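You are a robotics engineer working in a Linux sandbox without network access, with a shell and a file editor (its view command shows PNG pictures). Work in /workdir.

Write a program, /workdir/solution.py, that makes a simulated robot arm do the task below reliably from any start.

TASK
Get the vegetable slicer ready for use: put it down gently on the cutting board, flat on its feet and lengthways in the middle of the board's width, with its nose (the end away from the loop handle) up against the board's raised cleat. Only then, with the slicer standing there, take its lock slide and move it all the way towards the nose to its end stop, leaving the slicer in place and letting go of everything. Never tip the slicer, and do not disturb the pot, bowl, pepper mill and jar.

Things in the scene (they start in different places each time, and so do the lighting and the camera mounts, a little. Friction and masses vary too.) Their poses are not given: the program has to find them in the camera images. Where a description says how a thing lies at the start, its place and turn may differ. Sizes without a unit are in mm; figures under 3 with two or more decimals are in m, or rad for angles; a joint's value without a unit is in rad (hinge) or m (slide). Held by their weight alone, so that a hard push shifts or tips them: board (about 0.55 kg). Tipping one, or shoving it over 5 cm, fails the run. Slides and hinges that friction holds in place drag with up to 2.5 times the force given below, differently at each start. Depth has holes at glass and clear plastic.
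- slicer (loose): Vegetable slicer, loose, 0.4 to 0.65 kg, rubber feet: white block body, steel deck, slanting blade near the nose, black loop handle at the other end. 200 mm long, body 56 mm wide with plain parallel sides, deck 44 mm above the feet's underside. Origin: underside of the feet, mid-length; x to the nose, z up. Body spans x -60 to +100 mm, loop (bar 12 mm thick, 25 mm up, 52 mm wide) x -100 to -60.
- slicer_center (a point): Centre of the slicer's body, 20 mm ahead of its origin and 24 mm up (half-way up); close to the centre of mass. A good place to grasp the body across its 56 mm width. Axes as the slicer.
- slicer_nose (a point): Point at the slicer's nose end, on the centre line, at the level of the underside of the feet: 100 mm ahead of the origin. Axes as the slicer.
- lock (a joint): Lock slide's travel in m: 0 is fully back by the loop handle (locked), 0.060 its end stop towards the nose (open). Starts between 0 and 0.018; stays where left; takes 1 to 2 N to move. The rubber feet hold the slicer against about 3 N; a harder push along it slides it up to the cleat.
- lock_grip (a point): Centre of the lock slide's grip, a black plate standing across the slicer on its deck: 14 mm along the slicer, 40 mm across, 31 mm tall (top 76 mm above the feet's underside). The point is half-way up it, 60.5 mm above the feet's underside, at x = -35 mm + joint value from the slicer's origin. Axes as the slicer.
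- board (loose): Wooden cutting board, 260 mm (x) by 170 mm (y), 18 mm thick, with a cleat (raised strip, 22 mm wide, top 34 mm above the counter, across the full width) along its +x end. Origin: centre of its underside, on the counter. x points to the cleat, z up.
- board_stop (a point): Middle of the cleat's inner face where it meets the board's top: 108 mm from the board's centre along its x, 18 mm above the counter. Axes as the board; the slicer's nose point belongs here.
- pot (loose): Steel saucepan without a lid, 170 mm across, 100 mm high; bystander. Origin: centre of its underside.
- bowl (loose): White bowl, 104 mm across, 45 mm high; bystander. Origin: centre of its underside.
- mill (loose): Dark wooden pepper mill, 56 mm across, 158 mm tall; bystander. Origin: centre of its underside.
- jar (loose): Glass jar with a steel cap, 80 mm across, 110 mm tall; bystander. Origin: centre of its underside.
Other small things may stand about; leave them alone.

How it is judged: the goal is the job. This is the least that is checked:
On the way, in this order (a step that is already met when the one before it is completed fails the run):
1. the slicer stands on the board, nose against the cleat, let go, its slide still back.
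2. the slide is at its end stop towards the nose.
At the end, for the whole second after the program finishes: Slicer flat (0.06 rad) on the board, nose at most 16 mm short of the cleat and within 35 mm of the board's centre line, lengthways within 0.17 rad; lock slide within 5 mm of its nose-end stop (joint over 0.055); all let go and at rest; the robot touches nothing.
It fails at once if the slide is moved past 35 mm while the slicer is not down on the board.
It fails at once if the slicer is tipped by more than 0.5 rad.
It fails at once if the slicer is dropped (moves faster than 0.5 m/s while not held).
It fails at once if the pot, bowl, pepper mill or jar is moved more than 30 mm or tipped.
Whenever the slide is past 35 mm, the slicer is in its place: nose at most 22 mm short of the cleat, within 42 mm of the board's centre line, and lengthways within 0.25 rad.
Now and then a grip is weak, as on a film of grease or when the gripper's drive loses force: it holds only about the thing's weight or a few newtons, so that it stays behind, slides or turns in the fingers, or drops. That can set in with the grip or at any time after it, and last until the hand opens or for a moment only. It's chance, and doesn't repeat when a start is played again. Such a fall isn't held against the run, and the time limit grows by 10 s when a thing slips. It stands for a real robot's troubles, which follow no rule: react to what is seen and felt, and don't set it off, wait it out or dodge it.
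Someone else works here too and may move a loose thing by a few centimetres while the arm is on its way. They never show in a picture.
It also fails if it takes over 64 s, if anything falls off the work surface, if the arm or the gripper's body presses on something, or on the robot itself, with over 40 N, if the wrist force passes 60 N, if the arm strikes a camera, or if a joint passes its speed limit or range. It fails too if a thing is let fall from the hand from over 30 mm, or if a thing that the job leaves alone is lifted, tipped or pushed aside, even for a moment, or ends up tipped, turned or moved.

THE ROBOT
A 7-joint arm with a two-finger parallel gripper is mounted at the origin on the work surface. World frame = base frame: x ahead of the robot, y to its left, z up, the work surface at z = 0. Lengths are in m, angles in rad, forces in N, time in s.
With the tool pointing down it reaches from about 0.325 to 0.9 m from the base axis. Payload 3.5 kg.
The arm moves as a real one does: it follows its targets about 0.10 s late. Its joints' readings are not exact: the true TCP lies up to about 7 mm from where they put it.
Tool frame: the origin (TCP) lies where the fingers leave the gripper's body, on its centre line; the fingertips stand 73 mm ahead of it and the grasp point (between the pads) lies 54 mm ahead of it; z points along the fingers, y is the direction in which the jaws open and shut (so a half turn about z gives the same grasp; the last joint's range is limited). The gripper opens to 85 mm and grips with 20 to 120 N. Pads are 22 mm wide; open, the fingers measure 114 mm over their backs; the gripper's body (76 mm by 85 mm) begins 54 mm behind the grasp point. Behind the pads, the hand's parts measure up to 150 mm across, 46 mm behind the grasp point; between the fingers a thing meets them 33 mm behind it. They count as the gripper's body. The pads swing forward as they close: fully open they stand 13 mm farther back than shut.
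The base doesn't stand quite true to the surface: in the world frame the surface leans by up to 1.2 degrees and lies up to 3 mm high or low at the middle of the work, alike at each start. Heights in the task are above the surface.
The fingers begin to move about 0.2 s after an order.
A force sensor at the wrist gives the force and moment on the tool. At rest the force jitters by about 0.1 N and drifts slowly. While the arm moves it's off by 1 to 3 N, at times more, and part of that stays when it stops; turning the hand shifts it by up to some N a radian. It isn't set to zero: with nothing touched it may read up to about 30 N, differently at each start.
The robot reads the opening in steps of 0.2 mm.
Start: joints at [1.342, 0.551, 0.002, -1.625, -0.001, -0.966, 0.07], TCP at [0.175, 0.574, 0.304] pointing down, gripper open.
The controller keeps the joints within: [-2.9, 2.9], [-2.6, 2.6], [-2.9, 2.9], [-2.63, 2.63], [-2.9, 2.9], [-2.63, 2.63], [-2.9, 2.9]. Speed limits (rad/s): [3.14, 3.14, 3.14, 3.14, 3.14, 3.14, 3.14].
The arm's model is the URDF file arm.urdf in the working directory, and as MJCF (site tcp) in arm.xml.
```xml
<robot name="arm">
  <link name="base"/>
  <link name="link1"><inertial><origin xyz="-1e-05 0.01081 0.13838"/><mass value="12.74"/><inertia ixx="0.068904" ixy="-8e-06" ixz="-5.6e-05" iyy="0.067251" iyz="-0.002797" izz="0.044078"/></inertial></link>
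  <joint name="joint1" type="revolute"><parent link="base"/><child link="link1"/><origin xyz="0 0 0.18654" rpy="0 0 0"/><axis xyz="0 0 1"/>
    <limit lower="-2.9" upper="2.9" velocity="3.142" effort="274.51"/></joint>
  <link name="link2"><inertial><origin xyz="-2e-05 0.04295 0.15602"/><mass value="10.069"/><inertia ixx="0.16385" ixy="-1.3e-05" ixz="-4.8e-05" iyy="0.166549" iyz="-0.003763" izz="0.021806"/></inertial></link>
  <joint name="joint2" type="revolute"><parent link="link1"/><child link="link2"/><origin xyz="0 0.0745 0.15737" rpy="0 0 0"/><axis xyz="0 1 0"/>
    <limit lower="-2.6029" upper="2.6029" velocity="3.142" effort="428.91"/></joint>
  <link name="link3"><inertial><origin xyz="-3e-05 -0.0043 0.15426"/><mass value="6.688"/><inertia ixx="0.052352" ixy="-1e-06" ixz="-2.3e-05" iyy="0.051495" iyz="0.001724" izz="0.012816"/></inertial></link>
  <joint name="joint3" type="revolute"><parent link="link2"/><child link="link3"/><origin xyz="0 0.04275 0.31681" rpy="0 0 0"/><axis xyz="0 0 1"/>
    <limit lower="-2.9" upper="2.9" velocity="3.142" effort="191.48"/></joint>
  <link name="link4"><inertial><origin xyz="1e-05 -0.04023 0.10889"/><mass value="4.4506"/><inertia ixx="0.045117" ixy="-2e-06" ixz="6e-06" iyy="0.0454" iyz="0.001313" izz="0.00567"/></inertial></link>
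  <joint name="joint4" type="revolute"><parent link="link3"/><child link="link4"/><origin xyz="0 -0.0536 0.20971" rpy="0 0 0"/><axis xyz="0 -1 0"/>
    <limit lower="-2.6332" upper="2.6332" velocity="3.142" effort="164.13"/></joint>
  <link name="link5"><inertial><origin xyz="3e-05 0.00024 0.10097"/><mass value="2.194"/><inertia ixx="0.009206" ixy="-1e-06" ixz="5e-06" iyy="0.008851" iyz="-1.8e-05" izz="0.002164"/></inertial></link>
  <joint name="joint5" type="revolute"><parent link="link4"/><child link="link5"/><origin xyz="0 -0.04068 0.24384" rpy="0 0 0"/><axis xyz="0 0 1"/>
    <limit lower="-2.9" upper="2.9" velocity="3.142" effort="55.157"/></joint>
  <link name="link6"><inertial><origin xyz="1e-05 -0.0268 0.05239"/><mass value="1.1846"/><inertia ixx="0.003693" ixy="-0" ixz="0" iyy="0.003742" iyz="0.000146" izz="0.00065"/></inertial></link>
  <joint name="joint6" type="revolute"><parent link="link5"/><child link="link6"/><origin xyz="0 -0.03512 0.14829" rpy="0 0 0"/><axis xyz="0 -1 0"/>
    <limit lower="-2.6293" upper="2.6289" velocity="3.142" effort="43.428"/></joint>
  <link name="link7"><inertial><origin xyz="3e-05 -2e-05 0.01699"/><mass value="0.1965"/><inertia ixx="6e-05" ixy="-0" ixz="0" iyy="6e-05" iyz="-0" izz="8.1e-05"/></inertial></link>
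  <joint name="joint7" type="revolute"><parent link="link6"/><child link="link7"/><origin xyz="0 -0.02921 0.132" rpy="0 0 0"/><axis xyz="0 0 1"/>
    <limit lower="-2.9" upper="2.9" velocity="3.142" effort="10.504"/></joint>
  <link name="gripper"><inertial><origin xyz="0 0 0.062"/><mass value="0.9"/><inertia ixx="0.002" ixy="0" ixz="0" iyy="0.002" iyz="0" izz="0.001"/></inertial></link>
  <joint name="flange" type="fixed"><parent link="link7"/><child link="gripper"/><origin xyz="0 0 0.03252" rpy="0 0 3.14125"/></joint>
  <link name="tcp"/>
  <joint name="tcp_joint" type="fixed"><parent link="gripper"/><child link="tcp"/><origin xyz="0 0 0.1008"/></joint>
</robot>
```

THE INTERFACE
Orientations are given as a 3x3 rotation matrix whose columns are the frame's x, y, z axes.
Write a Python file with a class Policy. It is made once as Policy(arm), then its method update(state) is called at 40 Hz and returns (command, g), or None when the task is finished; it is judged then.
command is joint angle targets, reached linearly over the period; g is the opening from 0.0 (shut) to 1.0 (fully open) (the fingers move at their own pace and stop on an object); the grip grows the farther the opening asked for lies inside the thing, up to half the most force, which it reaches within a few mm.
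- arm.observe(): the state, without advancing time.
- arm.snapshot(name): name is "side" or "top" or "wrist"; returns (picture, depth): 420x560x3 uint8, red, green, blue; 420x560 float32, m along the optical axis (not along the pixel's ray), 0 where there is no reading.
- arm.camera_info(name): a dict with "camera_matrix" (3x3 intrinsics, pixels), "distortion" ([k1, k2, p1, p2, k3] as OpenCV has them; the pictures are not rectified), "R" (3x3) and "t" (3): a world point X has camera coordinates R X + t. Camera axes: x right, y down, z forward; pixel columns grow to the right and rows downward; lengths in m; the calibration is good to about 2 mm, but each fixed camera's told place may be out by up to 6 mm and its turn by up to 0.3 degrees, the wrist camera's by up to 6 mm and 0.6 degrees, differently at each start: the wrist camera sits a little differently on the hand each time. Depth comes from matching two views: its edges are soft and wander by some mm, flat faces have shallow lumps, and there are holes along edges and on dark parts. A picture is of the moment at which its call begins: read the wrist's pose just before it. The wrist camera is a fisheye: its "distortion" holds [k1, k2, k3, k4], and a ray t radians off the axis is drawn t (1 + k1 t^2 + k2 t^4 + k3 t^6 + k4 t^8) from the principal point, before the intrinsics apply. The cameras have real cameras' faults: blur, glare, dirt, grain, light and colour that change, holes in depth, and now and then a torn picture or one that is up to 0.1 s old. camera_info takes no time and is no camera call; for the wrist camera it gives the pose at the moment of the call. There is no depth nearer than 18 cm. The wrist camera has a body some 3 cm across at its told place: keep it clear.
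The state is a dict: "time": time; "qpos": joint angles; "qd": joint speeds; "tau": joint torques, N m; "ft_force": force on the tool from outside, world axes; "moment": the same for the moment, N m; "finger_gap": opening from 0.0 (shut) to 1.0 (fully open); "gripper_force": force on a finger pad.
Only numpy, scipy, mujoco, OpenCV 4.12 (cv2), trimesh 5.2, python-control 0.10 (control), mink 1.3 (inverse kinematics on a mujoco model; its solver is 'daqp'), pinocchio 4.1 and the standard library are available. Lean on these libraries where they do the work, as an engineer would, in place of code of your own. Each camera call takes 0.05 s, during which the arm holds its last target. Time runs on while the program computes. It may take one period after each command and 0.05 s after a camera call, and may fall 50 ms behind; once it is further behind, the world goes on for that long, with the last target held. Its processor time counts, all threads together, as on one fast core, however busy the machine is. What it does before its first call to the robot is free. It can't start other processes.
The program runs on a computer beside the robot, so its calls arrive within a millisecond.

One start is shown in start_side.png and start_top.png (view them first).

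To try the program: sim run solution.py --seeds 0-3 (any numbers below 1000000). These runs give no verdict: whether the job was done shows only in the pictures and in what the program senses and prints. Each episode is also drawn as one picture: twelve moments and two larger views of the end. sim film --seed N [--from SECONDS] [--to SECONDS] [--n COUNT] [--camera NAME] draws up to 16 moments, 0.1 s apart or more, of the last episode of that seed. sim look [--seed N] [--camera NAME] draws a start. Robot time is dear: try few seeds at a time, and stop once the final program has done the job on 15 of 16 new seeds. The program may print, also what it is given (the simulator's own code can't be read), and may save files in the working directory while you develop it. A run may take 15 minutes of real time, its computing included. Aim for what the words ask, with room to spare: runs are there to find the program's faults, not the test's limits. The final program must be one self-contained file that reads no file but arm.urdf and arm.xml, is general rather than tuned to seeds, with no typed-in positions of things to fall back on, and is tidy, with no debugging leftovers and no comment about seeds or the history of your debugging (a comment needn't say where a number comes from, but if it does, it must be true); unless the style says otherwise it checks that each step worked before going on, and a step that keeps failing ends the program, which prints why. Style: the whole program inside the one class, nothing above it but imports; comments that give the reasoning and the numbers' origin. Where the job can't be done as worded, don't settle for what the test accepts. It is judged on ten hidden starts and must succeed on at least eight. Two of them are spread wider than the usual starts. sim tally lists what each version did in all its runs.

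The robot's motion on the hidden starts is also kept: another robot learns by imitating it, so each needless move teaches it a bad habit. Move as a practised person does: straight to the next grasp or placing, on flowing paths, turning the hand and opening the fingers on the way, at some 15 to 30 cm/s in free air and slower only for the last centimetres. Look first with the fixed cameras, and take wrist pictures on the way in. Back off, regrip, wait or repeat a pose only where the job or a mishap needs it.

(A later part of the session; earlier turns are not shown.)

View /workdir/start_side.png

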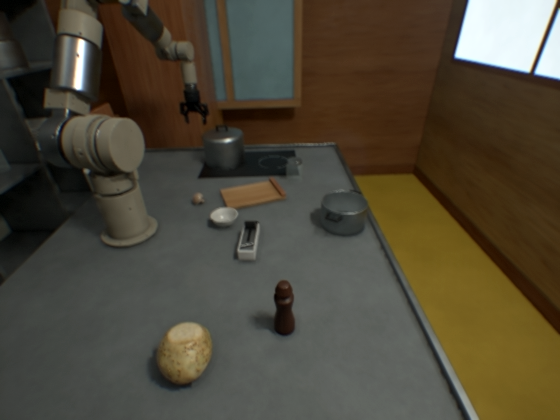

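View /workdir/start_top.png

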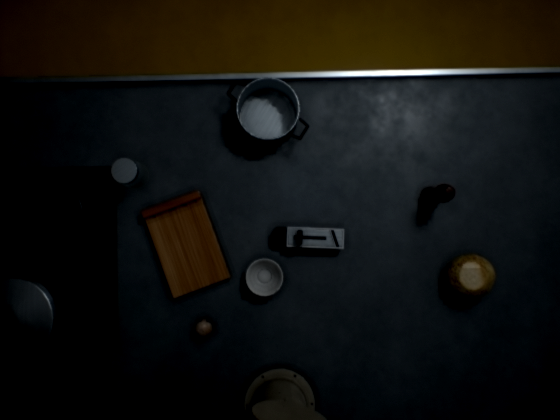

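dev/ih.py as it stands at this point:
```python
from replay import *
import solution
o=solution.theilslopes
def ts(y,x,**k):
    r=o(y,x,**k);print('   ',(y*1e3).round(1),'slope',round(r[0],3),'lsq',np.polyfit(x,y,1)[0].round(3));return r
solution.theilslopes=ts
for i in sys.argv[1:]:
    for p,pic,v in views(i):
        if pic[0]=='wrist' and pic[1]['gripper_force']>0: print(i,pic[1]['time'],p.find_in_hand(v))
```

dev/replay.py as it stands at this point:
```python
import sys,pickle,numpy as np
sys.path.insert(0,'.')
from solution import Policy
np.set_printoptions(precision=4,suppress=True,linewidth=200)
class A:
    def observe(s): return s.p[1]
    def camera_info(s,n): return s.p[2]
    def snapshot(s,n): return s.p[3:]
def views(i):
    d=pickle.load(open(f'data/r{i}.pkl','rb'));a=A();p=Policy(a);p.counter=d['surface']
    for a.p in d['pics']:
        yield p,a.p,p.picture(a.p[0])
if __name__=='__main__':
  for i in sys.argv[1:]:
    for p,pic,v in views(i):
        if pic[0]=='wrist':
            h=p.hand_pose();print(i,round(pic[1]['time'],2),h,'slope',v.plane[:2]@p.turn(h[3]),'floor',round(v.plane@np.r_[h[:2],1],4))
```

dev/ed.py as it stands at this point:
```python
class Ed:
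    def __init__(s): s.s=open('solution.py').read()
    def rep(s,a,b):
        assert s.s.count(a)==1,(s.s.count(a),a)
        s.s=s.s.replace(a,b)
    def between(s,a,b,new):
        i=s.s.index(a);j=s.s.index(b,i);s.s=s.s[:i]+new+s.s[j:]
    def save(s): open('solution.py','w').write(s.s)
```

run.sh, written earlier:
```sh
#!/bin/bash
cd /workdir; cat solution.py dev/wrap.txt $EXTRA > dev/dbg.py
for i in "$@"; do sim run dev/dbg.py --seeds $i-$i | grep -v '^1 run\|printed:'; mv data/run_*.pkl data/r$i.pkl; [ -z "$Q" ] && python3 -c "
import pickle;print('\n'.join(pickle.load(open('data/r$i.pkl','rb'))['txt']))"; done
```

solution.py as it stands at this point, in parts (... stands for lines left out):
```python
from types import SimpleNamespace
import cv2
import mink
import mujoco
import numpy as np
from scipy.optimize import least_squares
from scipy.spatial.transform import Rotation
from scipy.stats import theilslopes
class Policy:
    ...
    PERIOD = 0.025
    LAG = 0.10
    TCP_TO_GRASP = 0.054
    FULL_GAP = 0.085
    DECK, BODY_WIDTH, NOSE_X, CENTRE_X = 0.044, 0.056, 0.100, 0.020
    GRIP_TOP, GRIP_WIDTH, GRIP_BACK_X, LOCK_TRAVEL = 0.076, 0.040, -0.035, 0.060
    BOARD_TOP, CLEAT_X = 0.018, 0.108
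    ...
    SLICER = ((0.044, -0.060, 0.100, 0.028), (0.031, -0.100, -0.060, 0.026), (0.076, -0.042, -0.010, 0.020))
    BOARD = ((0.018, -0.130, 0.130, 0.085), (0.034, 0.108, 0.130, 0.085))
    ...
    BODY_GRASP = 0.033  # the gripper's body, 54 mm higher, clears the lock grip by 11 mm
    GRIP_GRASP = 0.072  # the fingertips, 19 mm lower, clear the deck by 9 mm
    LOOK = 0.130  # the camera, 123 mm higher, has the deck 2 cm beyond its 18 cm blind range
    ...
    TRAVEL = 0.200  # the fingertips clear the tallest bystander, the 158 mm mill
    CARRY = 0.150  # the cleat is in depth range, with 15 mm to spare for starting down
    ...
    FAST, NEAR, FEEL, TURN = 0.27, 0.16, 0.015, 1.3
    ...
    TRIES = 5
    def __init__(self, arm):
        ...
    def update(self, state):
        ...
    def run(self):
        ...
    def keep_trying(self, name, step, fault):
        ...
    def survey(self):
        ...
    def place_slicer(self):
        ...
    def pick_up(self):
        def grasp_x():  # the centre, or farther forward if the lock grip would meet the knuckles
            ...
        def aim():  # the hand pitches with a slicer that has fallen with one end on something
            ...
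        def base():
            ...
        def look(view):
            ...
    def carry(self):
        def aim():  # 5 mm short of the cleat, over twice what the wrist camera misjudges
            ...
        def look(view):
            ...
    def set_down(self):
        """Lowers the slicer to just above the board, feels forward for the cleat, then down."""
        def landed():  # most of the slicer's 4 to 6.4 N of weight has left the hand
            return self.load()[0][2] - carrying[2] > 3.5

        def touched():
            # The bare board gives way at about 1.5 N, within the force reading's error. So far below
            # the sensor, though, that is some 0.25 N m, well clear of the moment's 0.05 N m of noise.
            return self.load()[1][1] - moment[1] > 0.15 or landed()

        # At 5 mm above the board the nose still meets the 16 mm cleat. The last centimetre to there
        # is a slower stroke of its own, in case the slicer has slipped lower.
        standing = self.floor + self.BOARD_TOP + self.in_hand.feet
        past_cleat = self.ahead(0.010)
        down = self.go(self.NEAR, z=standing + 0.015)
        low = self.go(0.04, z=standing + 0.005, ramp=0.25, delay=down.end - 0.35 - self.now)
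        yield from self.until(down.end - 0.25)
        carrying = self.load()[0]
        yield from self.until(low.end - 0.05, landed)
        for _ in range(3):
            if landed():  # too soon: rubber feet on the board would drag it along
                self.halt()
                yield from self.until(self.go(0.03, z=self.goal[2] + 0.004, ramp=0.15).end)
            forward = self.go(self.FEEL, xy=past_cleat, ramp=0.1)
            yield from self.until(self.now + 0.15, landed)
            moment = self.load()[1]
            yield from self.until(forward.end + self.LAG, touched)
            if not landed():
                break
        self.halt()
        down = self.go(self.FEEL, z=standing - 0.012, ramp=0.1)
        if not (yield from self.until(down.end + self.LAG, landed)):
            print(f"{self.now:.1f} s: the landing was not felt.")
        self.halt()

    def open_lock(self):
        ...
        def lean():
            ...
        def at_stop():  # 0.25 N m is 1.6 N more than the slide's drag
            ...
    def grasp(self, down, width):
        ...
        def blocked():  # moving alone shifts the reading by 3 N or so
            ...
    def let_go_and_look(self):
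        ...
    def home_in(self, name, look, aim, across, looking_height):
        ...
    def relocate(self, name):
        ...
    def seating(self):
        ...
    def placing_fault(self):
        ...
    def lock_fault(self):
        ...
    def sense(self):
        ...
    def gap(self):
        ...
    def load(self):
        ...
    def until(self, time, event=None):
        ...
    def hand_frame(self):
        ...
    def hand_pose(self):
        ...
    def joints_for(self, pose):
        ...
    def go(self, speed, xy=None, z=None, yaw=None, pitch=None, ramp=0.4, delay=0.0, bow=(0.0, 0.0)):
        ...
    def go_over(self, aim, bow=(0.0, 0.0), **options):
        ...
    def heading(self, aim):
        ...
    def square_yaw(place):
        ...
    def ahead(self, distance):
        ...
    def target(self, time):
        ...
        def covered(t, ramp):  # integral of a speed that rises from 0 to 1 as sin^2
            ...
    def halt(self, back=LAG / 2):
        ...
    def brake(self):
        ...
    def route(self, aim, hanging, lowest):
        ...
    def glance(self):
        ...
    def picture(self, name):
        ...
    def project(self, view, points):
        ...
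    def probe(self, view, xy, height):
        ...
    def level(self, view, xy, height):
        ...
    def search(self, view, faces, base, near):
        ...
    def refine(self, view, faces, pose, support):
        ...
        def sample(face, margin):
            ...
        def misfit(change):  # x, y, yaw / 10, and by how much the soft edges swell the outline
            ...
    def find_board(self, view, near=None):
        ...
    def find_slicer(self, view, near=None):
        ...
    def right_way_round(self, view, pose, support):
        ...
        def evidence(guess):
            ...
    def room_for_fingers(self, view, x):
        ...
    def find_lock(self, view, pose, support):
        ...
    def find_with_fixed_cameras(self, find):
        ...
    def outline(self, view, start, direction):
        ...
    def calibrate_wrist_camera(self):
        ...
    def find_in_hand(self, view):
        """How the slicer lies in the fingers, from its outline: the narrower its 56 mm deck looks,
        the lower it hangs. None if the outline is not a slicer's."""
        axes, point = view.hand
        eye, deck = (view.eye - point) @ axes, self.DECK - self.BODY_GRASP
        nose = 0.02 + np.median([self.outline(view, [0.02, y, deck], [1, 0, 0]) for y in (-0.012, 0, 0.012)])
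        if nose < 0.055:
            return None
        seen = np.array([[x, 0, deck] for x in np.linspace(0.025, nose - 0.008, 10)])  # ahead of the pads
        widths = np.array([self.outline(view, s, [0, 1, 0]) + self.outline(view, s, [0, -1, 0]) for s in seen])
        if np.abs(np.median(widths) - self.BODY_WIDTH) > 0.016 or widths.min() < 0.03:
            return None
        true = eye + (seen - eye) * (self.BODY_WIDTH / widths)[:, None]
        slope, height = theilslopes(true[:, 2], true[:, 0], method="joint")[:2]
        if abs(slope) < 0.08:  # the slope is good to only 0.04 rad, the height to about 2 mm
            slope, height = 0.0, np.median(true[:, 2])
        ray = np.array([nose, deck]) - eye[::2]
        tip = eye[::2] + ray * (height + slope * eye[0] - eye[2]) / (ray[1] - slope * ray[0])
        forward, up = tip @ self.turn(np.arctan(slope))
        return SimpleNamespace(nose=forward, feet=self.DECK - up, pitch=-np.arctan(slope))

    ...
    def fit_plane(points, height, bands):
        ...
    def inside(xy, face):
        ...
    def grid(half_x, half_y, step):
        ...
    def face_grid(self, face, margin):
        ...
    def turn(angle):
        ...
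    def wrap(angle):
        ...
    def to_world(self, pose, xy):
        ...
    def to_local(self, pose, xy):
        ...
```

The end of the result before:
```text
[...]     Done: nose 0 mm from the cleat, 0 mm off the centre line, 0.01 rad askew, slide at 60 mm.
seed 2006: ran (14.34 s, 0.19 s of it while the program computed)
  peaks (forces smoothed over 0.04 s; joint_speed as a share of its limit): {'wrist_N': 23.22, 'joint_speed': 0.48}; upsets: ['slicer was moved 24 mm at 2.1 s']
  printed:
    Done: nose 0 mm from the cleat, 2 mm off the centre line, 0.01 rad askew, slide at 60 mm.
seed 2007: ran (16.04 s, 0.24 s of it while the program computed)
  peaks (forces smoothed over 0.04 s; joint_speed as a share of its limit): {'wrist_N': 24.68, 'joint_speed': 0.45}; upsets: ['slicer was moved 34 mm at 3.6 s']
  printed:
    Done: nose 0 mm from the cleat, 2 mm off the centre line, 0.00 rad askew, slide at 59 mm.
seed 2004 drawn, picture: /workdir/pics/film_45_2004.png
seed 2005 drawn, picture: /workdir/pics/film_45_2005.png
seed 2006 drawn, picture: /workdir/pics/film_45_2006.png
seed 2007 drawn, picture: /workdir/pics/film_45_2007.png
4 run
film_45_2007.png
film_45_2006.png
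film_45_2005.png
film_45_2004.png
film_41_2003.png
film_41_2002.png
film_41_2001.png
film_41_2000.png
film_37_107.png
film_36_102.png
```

```bash
cd /workdir; sim film --seed 2002 --from 6 --to 12.5 --n 16 --camera wrist; sim film --seed 2002 --from 8.5 --to 12.2 --n 12 --camera side
```

```text
picture: /workdir/pics/part_0_2002.png
picture: /workdir/pics/part_1_2002.png
```

View /workdir/pics/part_0_2002.png

View /workdir/pics/part_1_2002.png

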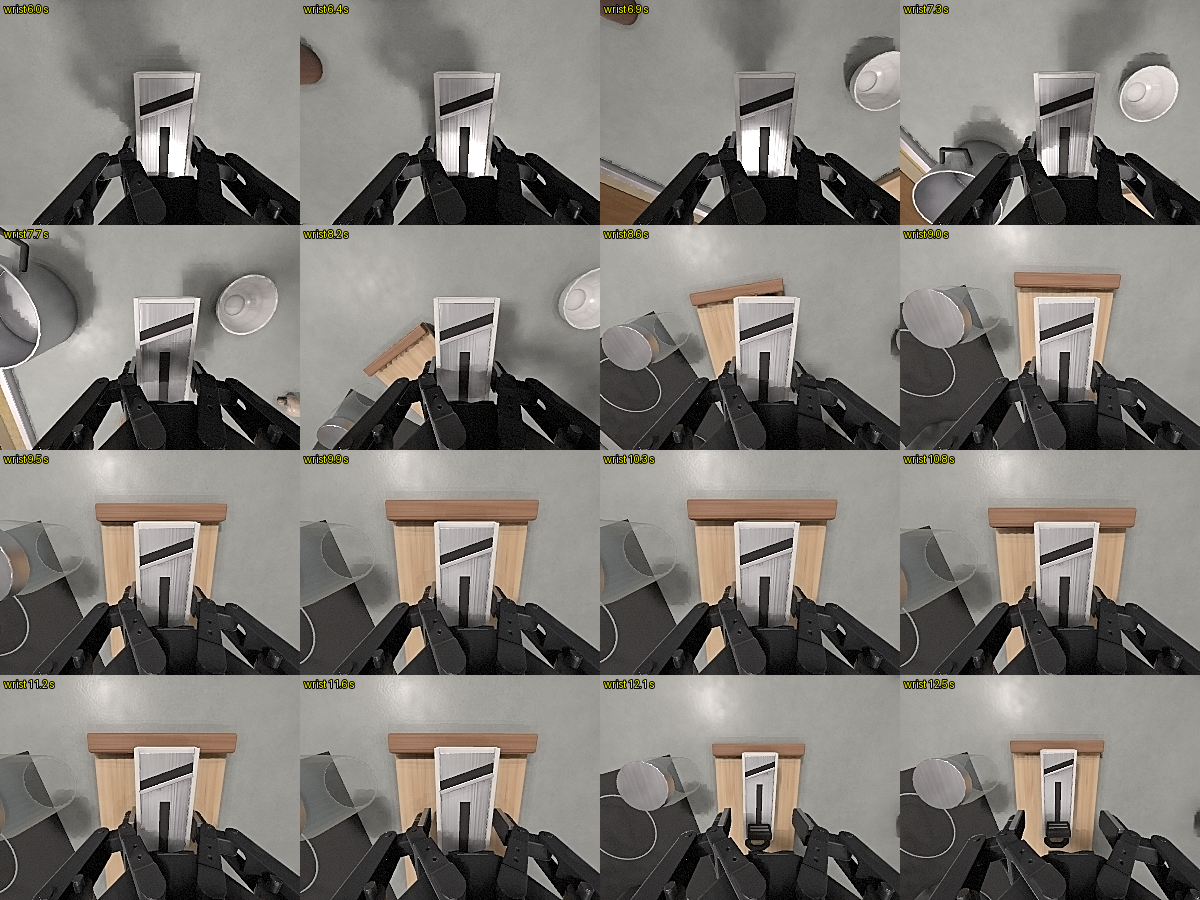

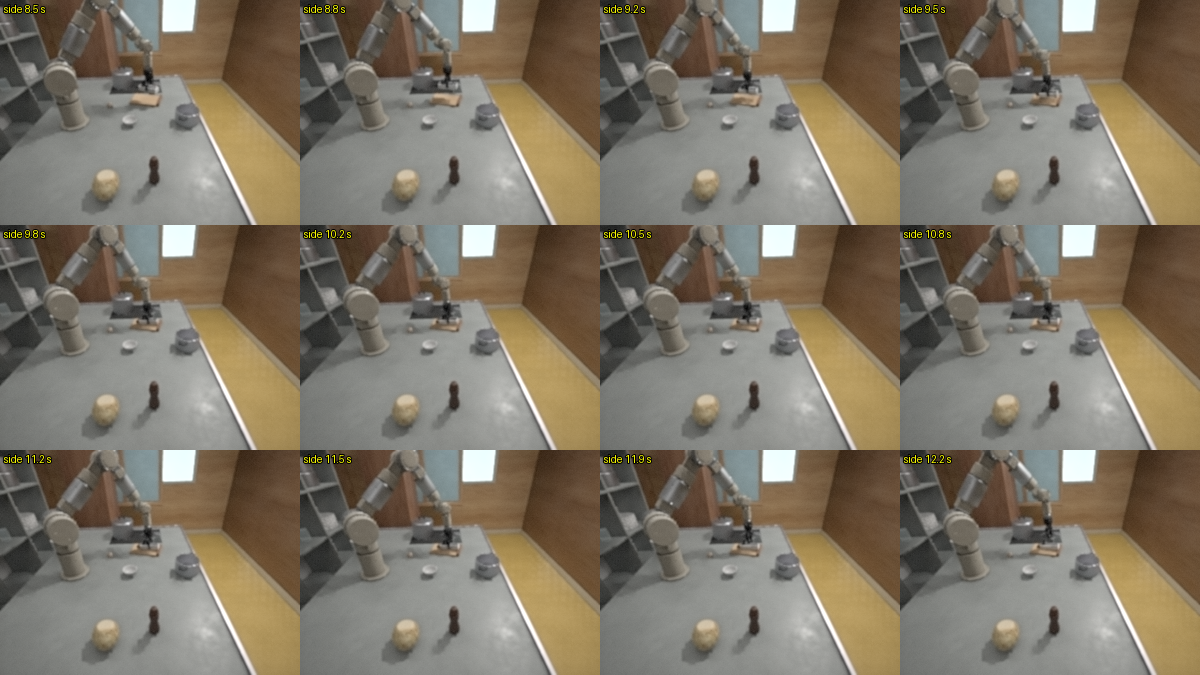

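```bash
cd /workdir; dev/run.sh 2002; python3 dev/plot.py 2002 8.5 12.5; python3 dev/ih.py 2002; python3 dev/replay.py 2002
cat > dev/fz.py <<'E'
import pickle,sys,numpy as np
for i in sys.argv[1:]:
    d=pickle.load(open(f'data/r{i}.pkl','rb'));L=d['log'];t=np.array([l['time'] for l in L]);F=np.array([l['ft_force'][2] for l in L])
    tb=[m[0] for m in d['marks'] if m[1]=='H'][-1];th=[m[0] for m in d['marks'] if m[1]=='halt' and m[0]>tb][0]
    w=F[(t>tb+.3)&(t<th)];print(i,'Fz range in descent',np.round(w[::3]-w[-1],1))
E
python3 dev/fz.py 100 101 102 103 104 105 106 107 2 4 5 8
```

View /workdir/dev/plot.png

```text
seed 2002: ran (16.27 s, 0.17 s of it while the program computed)
  peaks (forces smoothed over 0.04 s; joint_speed as a share of its limit): {'wrist_N': 23.51, 'joint_speed': 0.26}
    Done: nose 0 mm from the cleat, 0 mm off the centre line, 0.00 rad askew, slide at 60 mm.
seed 2002 drawn, picture: /workdir/pics/film_46_2002.png
 0.10 S pose=[ 0.61   -0.2392  3.4314] base=-0.0001 pitch=-0.0 tilt=0.0 lock=0.0 fl 0.0 wide
 0.10 B pose=[0.524  0.3091 6.0296] fl 0.0
 0.28 route [0. 0.] 0.219 shift 0.0008
 4.28 S pose=[ 0.6008 -0.2536  3.4146] base=0.0003 pitch=-0.003 tilt=0.0035 lock=0.007 fl -0.0022 
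 5.83 route [-0. -0.] 0.148 shift 0.0008
 8.85 H nose=0.0804 feet=0.0303 pitch=-0.0
 8.85 B pose=[0.5281 0.2967 6.0083] fl -0.002
10.38 halt left [ 2.5 -0.   0. ]
10.68 halt left [  0.   0. -14.]
11.68 B pose=[0.5295 0.2967 6.007 ] fl 0.0001
11.68 S pose=[ 0.5375  0.295  -0.2765] base=0.0182 pitch=-0.0063 tilt=0.0094 lock=0.007 fl 0.0001 
11.68 seat [0.     0.0005 0.0003]
11.68 seat [0.     0.0005 0.0003]
14.07 halt left [ 4.6 -0.   0. ]
14.93 B pose=[0.5299 0.2973 6.0062] fl 0.0001
14.93 S pose=[ 0.5386  0.2947 -0.2762] base=0.0182 pitch=-0.0055 tilt=0.0063 lock=0.06 fl 0.0001 
14.93 seat [0.     0.     0.0008]
    [18.5 13.4 14.9 14.1 12.6 12.6 11.8 14.1 12.6 14.1] slope -0.051 lsq -0.063
2002 8.8 namespace(nose=np.float64(0.08041840563706344), feet=np.float64(0.030265735850017406), pitch=np.float64(-0.0))
2002 0.23 [0.1762 0.5743 0.2446 1.2746 0.0145] slope [-0.0038 -0.0027] floor -0.002
2002 4.22 [ 0.5911 -0.2438  0.1446 -2.8496 -0.0013] slope [-0.0021  0.003 ] floor -0.0025
2002 8.8 [ 0.5471  0.3037  0.1428 -0.2558 -0.0052] slope [-0.0061  0.001 ] floor -0.0021
2002 11.62 [ 0.5591  0.2892  0.1467 -0.2748 -0.0062] slope [-0.0054  0.0015] floor 0.0021
2002 14.88 [ 0.5647  0.2884  0.148  -0.277  -0.0053] slope [-0.0042  0.0021] floor 0.007
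100 Fz range in descent [ 0.1 -0.1  0.3 -0.1 -0.6  0.4  0.2 -0.2 -0.3 -0.   0.2  0.1  0.7  0.1
  0.   0. ]
101 Fz range in descent [-0.2 -0.  -0.2  0.1 -0.  -0.3 -0.2 -0.4 -0.6 -0.4 -0.1 -0.3  0.3 -0.2
 -0.1  0. ]
102 Fz range in descent [-1.3 -0.2 -0.5 -0.  -1.3 -0.3 -0.6 -0.2 -0.5 -0.4 -0.2 -0.1  0.   0.
 -0.2  0. ]
103 Fz range in descent [-0.8  0.2  0.6  0.3 -0.8 -0.4 -0.2 -1.1 -0.7 -0.6 -0.1 -0.   0.2  0.2
 -0.1  0.1]
104 Fz range in descent [-0.5 -0.3 -0.1 -0.1 -0.5 -0.1 -0.1 -0.9 -0.8 -0.5 -0.1 -0.3 -0.3 -0.4
 -0.5 -0.5]
105 Fz range in descent [-0.9 -0.4  0.1  0.6  0.  -0.9 -0.7 -1.  -1.1 -0.8 -0.7 -0.2 -0.2 -0.2
 -0.1 -0.  -0.2]
106 Fz range in descent [-0.4 -0.6  0.  -0.4 -0.5 -0.8 -0.9 -0.9 -0.6 -0.4 -0.3 -0.6  0.2 -0.2
  0. ]
107 Fz range in descent [ 0.4 -1.8  0.4  0.8  0.3 -0.3 -0.4 -0.5 -0.2 -0.2  0.5  0.1  0.   0.4
  0.3  0.3  0.2  0.5  0.2  0. ]
2 Fz range in descent [-0.6 -0.2  0.1  0.4 -0.  -0.4 -0.5 -0.3 -0.3  0.1  0.5  0.3  0.2 -0.1
  0.2  0. ]
4 Fz range in descent [-0.7 -0.5 -0.9 -0.7 -0.3 -0.5 -0.9 -0.8 -0.8 -0.8 -0.5 -0.6 -0.3 -0.5
 -0.5 -0.9]
5 Fz range in descent [-0.3 -0.3 -0.1 -0.   0.4  0.  -0.2 -0.4 -0.2 -0.2  0.4 -0.4  0.  -0.2
  0.   0. ]
8 Fz range in descent [-0.9 -0.3 -0.9 -0.3 -0.5 -0.3 -0.7 -1.2 -0.7 -0.6 -0.6 -0.5 -0.3  0.
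 -0.1 -0.4  0. ]
```

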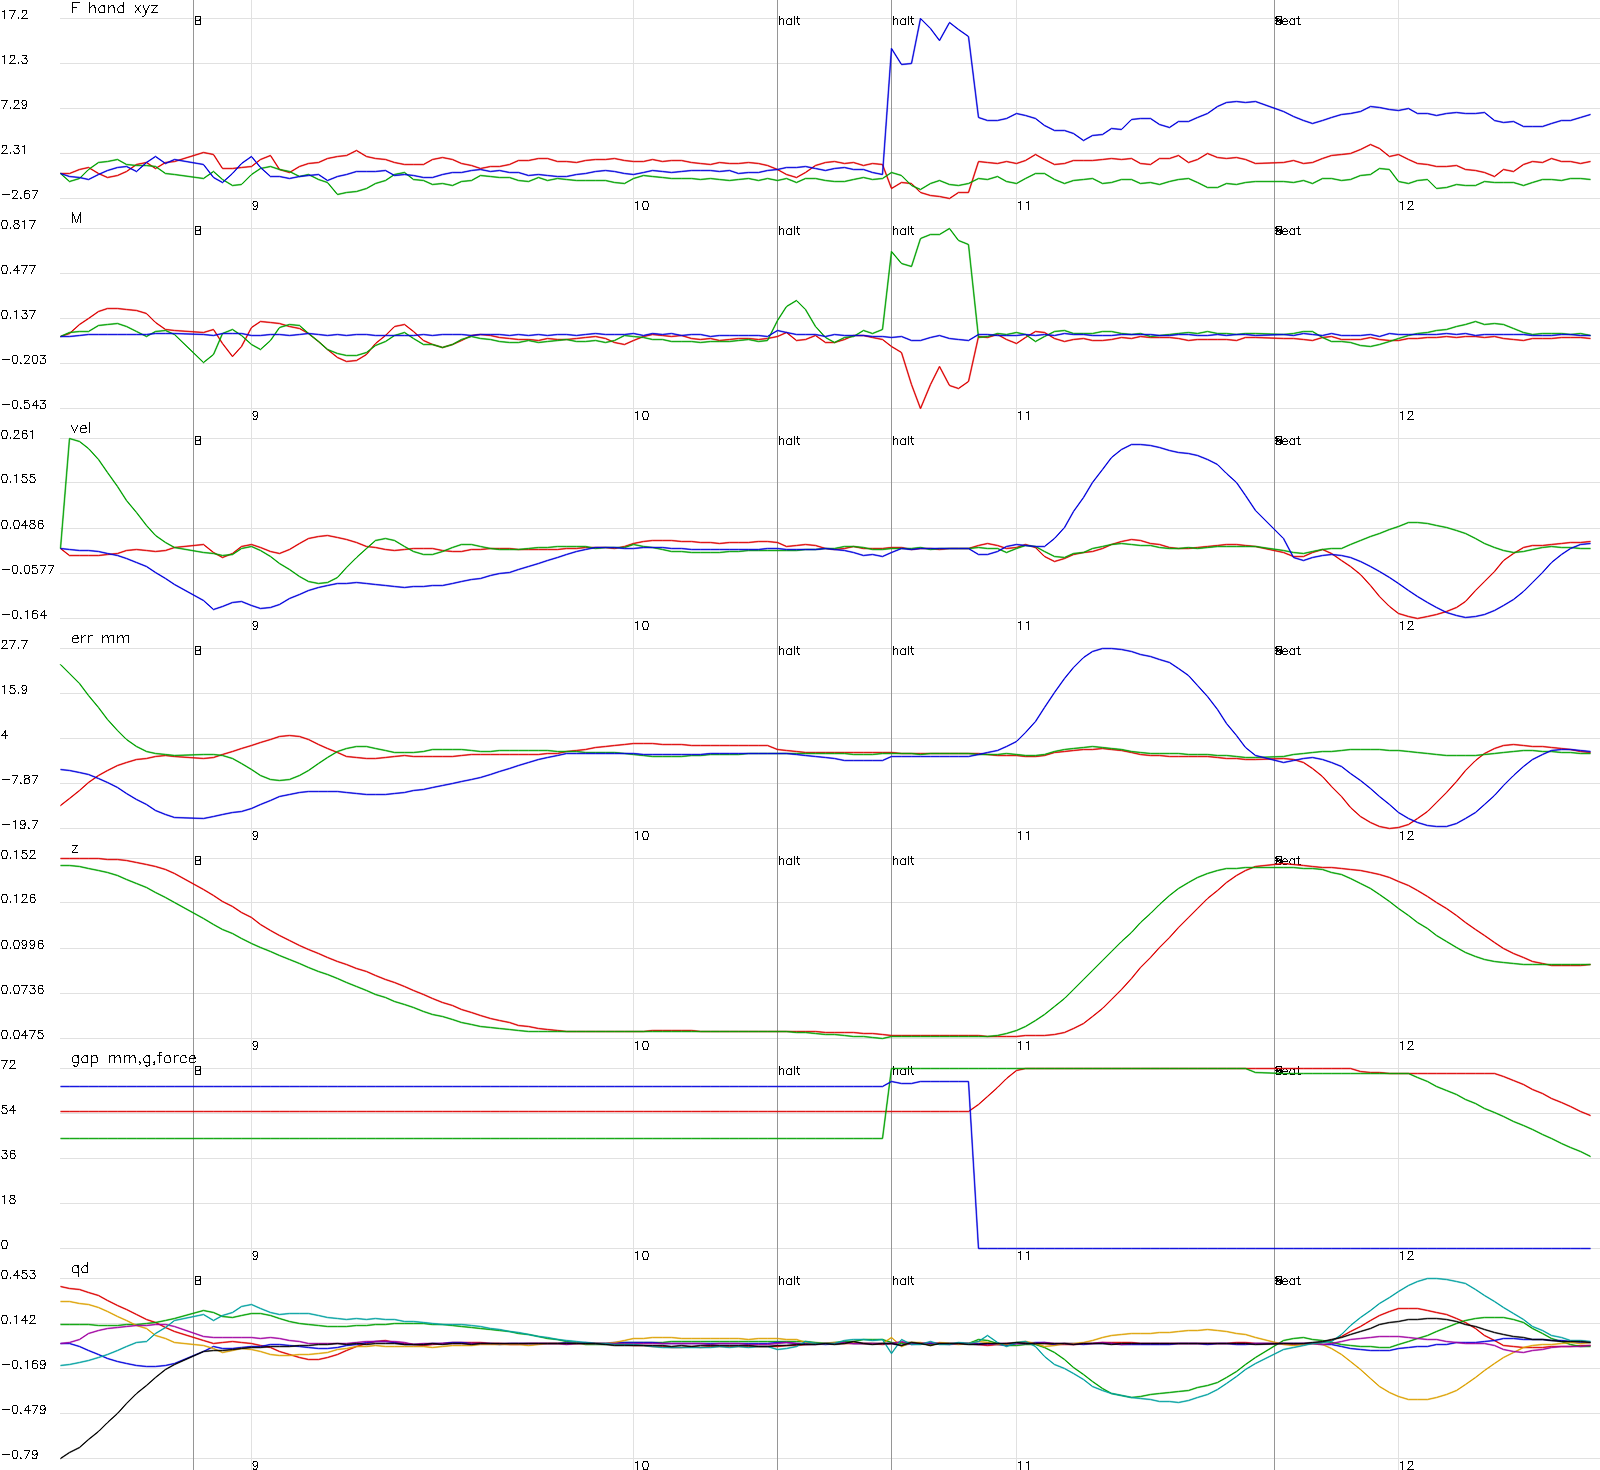

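```bash
cd /workdir; cat > dev/sl.py <<'E'
from replay import *
from scipy.stats import theilslopes
R=[]
for i in [0,1,2,3,4,5,6,8,9,10,11,100,101,102,103,104,105,106,2002,107]:
    for p,pic,v in views(i):
        if pic[0]=='wrist' and pic[1]['gripper_force']>0:
            axes,point=v.hand;eye=(v.eye-point)@axes;deck=.011
            nose=0.02+np.median([p.outline(v,[0.02,y,deck],[1,0,0]) for y in (-0.012,0,0.012)]);o=[]
            for x0,x1,n in [(.025,.008,10),(.025,.005,24),(.03,.005,24),(.022,.005,24)]:
                seen=np.array([[x,0,deck] for x in np.linspace(x0,nose-x1,n)])
                w=np.array([p.outline(v,s,[0,1,0])+p.outline(v,s,[0,-1,0]) for s in seen]);T=eye+(seen-eye)*(.056/w)[:,None]
                o.append(theilslopes(T[:,2],T[:,0])[0])
            print(i,np.round(o,3),round(np.median(T[:,2])*1e3,1));R.append(o)
R=np.array(R[:-1]);print(R.mean(0),R.std(0),abs(R).max(0))
E
python3 dev/sl.py
```

```text
0 [0. 0. 0. 0.] 11.0
1 [ 0.    -0.022  0.     0.   ] 16.3
1 [ 0.    -0.018  0.     0.   ] 15.6
1 [0. 0. 0. 0.] 15.6
2 [0.025 0.    0.    0.   ] 11.8
3 [ 0.     0.     0.    -0.008] 11.8
4 [0. 0. 0. 0.] 11.8
5 [0.037 0.    0.039 0.   ] 11.8
6 [-0.042 -0.032 -0.039  0.   ] 11.8
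6 [-0.042 -0.046 -0.028 -0.035] 11.8
8 [-0.027 -0.    -0.024 -0.028] 11.0
9 [0.    0.    0.    0.018] 11.0
10 [0. 0. 0. 0.] 14.1
11 [0. 0. 0. 0.] 11.0
100 [-0.019  0.     0.     0.   ] 11.4
101 [ 0.     0.    -0.023  0.   ] 9.4
102 [-0.03   0.    -0.025 -0.042] 13.4
103 [-0.025 -0.019  0.     0.   ] 12.6
104 [0.03  0.    0.028 0.02 ] 12.6
105 [0. 0. 0. 0.] 13.4
106 [-0.025 -0.02   0.    -0.   ] 11.8
2002 [-0.051 -0.052  0.    -0.043] 13.4
107 [0.188 0.176 0.168 0.16 ] 24.4
[-0.0077 -0.0095 -0.0032 -0.0053] [0.0223 0.0157 0.0167 0.0162] [0.0508 0.0523 0.0395 0.0429]
```

```bash
cd /workdir; python3 - <<'E'
import sys;sys.path.insert(0,'dev')
from ed import Ed
e=Ed()
e.rep("np.linspace(0.025, nose - 0.008, 10)","np.linspace(0.030, nose - 0.005, 24)")
e.rep("if abs(slope) < 0.08:  # the slope is good to only 0.04 rad, the height to about 2 mm","if abs(slope) < 0.12:  # the wandering outline alone can feign 0.05 rad; the height is good to about 2 mm")
e.rep("past_cleat = self.ahead(0.010)","limit, short_of_cleat = self.ahead(0.010), self.ahead(0.004)  # the cleat was seen 5 mm ahead")
e.rep('''z=self.goal[2] + 0.004, ramp=0.15).end)
''','''z=self.goal[2] + 0.004, ramp=0.15).end)
                limit = short_of_cleat  # if it was the tail that landed, the nose could now ride over the cleat
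''')
e.rep("xy=past_cleat","xy=limit")
e.save()
E
awk 'length>120' solution.py; sim run solution.py --seeds 3000-3003; sim run solution.py --seeds 3004-3007
```

```text
seed 3000: ran (15.52 s, 0.15 s of it while the program computed)
  peaks (forces smoothed over 0.04 s; joint_speed as a share of its limit): {'wrist_N': 24.49, 'joint_speed': 0.34}; upsets: ['slicer was moved 17 mm at 3.2 s']
  printed:
    Done: nose 0 mm from the cleat, 1 mm off the centre line, 0.00 rad askew, slide at 60 mm.
seed 3001: ran (15.24 s, 0.14 s of it while the program computed)
  peaks (forces smoothed over 0.04 s; joint_speed as a share of its limit): {'wrist_N': 25.35, 'joint_speed': 0.57}
  printed:
    Done: nose 0 mm from the cleat, 1 mm off the centre line, 0.00 rad askew, slide at 60 mm.
seed 3002: ran (15.84 s, 0.17 s of it while the program computed)
  peaks (forces smoothed over 0.04 s; joint_speed as a share of its limit): {'wrist_N': 25.1, 'joint_speed': 0.21}
  printed:
    Done: nose 0 mm from the cleat, 1 mm off the centre line, 0.01 rad askew, slide at 60 mm.
seed 3003: ran (14.4 s, 0.17 s of it while the program computed)
  peaks (forces smoothed over 0.04 s; joint_speed as a share of its limit): {'wrist_N': 24.18, 'joint_speed': 0.51}
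  printed:
    Done: nose 0 mm from the cleat, 1 mm off the centre line, 0.00 rad askew, slide at 61 mm.
seed 3000 drawn, picture: /workdir/pics/film_50_3000.png
seed 3001 drawn, picture: /workdir/pics/film_50_3001.png
seed 3002 drawn, picture: /workdir/pics/film_50_3002.png
seed 3003 drawn, picture: /workdir/pics/film_50_3003.png
4 run
seed 3004: ran (15.13 s, 0.13 s of it while the program computed)
  peaks (forces smoothed over 0.04 s; joint_speed as a share of its limit): {'wrist_N': 23.77, 'joint_speed': 0.36}
  printed:
    Done: nose 0 mm from the cleat, 0 mm off the centre line, 0.00 rad askew, slide at 60 mm.
seed 3005: ran (18.11 s, 0.13 s of it while the program computed)
  peaks (forces smoothed over 0.04 s; joint_speed as a share of its limit): {'wrist_N': 24.92, 'joint_speed': 0.51}; upsets: ['slicer was moved 35 mm at 3.3 s']
  printed:
    6.0 s, placing the slicer: it slipped out of the fingers.
    6.9 s, placing the slicer: the slicer is not flat on the board.
    Done: nose 0 mm from the cleat, 2 mm off the centre line, 0.02 rad askew, slide at 59 mm.
seed 3006: ran (16.48 s, 0.16 s of it while the program computed)
  peaks (forces smoothed over 0.04 s; joint_speed as a share of its limit): {'wrist_N': 23.5, 'joint_speed': 0.25}; upsets: ['slicer was moved 27 mm at 3.7 s']
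  printed:
    Done: nose 1 mm from the cleat, 1 mm off the centre line, 0.01 rad askew, slide at 60 mm.
seed 3007: ran (15.72 s, 0.17 s of it while the program computed)
  peaks (forces smoothed over 0.04 s; joint_speed as a share of its limit): {'wrist_N': 24.13, 'joint_speed': 0.23}; upsets: ['slicer was moved 22 mm at 3.6 s']
  printed:
    Done: nose 0 mm from the cleat, 0 mm off the centre line, 0.00 rad askew, slide at 60 mm.
seed 3004 drawn, picture: /workdir/pics/film_54_3004.png
seed 3005 drawn, picture: /workdir/pics/film_54_3005.png
seed 3006 drawn, picture: /workdir/pics/film_54_3006.png
seed 3007 drawn, picture: /workdir/pics/film_54_3007.png
4 run
```

```bash
cd /workdir; sim run solution.py --seeds 3008-3011; sim run solution.py --seeds 3012-3015; python3 - <<'E'
import cv2,glob,numpy as np
ims=[]
for s in range(3000,3016):
    im=cv2.imread(sorted(glob.glob(f'pics/film_*_{s}.png'))[-1])[675:,:600];im=cv2.resize(im,None,fx=.75,fy=.75,interpolation=cv2.INTER_AREA);cv2.putText(im,str(s),(5,40),0,.8,(0,0,255),2);ims.append(im)
cv2.imwrite('dev/ends.png',np.vstack([np.hstack(ims[i:i+4]) for i in range(0,16,4)]))
E
sim tally | tail -30
```

View /workdir/dev/ends.png

```text
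seed 3008: ran (14.52 s, 0.17 s of it while the program computed)
  peaks (forces smoothed over 0.04 s; joint_speed as a share of its limit): {'wrist_N': 24.68, 'joint_speed': 0.32}; upsets: ['slicer was moved 26 mm at 2.5 s']
  printed:
    Done: nose 0 mm from the cleat, 3 mm off the centre line, 0.00 rad askew, slide at 59 mm.
seed 3009: ran (14.22 s, 0.17 s of it while the program computed)
  peaks (forces smoothed over 0.04 s; joint_speed as a share of its limit): {'wrist_N': 24.89, 'joint_speed': 0.18}; upsets: ['slicer was moved 21 mm at 2.3 s']
  printed:
    Done: nose 0 mm from the cleat, 1 mm off the centre line, 0.00 rad askew, slide at 60 mm.
seed 3010: ran (16.13 s, 0.28 s of it while the program computed)
  peaks (forces smoothed over 0.04 s; joint_speed as a share of its limit): {'wrist_N': 24.9, 'joint_speed': 0.23}; upsets: ['slicer was moved 18 mm at 3.3 s']
  printed:
    Done: nose 0 mm from the cleat, 0 mm off the centre line, 0.00 rad askew, slide at 61 mm.
seed 3011: ran (14.9 s, 0.12 s of it while the program computed)
  peaks (forces smoothed over 0.04 s; joint_speed as a share of its limit): {'wrist_N': 22.24, 'joint_speed': 0.48}; upsets: ['slicer was moved 27 mm at 1.9 s']
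  printed:
    Done: nose 0 mm from the cleat, 0 mm off the centre line, 0.00 rad askew, slide at 60 mm.
seed 3008 drawn, picture: /workdir/pics/film_58_3008.png
seed 3009 drawn, picture: /workdir/pics/film_58_3009.png
seed 3010 drawn, picture: /workdir/pics/film_58_3010.png
seed 3011 drawn, picture: /workdir/pics/film_58_3011.png
4 run
seed 3012: ran (15.68 s, 0.18 s of it while the program computed)
  peaks (forces smoothed over 0.04 s; joint_speed as a share of its limit): {'wrist_N': 24.87, 'joint_speed': 0.29}
  printed:
    Done: nose 0 mm from the cleat, 1 mm off the centre line, 0.00 rad askew, slide at 60 mm.
seed 3013: ran (16.74 s, 0.14 s of it while the program computed)
  peaks (forces smoothed over 0.04 s; joint_speed as a share of its limit): {'wrist_N': 25.91, 'joint_speed': 0.24}
  printed:
    Done: nose 0 mm from the cleat, 0 mm off the centre line, 0.00 rad askew, slide at 60 mm.
seed 3014: ran (15.92 s, 0.17 s of it while the program computed)
  peaks (forces smoothed over 0.04 s; joint_speed as a share of its limit): {'wrist_N': 24.82, 'joint_speed': 0.24}; upsets: ['slicer was moved 22 mm at 3.3 s']
  printed:
    Done: nose 0 mm from the cleat, 0 mm off the centre line, 0.00 rad askew, slide at 60 mm.
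seed 3015: ran (15.96 s, 0.16 s of it while the program computed)
  peaks (forces smoothed over 0.04 s; joint_speed as a share of its limit): {'wrist_N': 24.48, 'joint_speed': 0.26}; upsets: ['slicer was moved 17 mm at 3.3 s']
  printed:
    Done: nose 0 mm from the cleat, 2 mm off the centre line, 0.00 rad askew, slide at 60 mm.
seed 3012 drawn, picture: /workdir/pics/film_62_3012.png
seed 3013 drawn, picture: /workdir/pics/film_62_3013.png
seed 3014 drawn, picture: /workdir/pics/film_62_3014.png
seed 3015 drawn, picture: /workdir/pics/film_62_3015.png
4 run
versions 1-4: 16 runs
version 5, dev/dbg.py: 6 runs, on seeds 2-5,8,11; peak wrist force 20 N, highest fall 0 mm, largest shift of a thing to be left alone 0 mm
version 6, dev/dbg.py: 1 runs, on seeds 7; peak wrist force 12 N, highest fall 72 mm, largest shift of a thing to be left alone 0 mm
version 7, dev/dbg.py: 1 runs, on seeds 9; peak wrist force 20 N, highest fall 73 mm, largest shift of a thing to be left alone 0 mm
version 8, dev/dbg.py: 1 runs, on seeds 10; peak wrist force 63 N, highest fall 0 mm, largest shift of a thing to be left alone 0 mm
version 9, dev/dbg.py: 1 runs, on seeds 0; peak wrist force 18 N, highest fall 0 mm, largest shift of a thing to be left alone 0 mm
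version 10, dev/dbg.py: 1 runs, on seeds 10; peak wrist force 48 N, highest fall 0 mm, largest shift of a thing to be left alone 0 mm
version 11, dev/dbg.py: 8 runs, on seeds 100-107; peak wrist force 19 N, highest fall 0 mm, largest shift of a thing to be left alone 0 mm
version 12, dev/dbg.py: 1 runs, on seeds 102; peak wrist force 21 N, highest fall 0 mm, largest shift of a thing to be left alone 0 mm
version 13, dev/dbg.py: 1 runs, on seeds 107; peak wrist force 21 N, highest fall 0 mm, largest shift of a thing to be left alone 0 mm
version 14, solution.py: 8 runs, on seeds 2000-2007; peak wrist force 25 N, highest fall 4 mm, largest shift of a thing to be left alone 0 mm
version 15, dev/dbg.py: 1 runs, on seeds 2002; peak wrist force 24 N, highest fall 0 mm, largest shift of a thing to be left alone 0 mm
version 16, solution.py as it stands: 16 runs, on seeds 3000-3015; peak wrist force 26 N, highest fall 0 mm, largest shift of a thing to be left alone 0 mm
```

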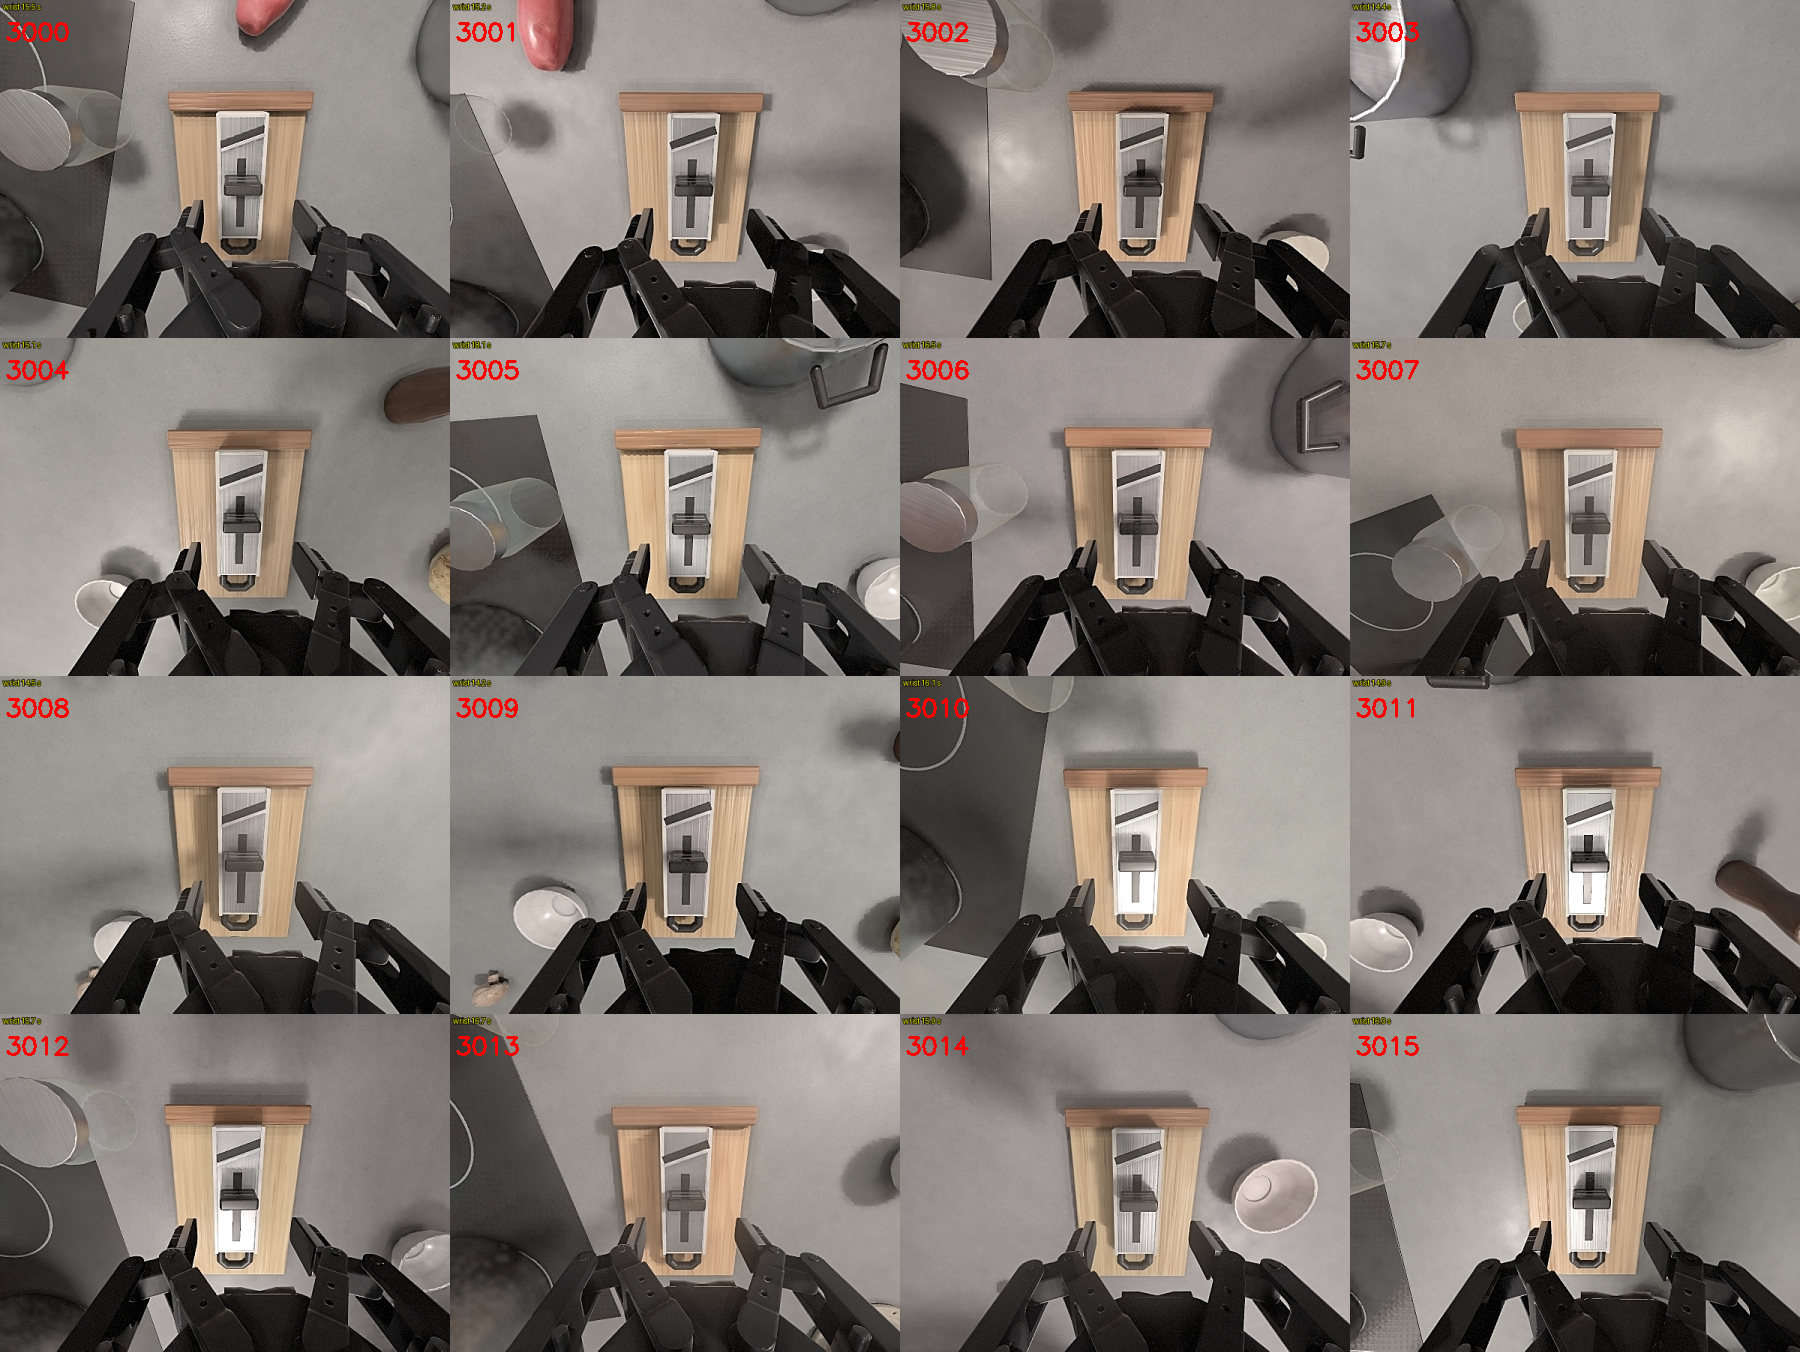

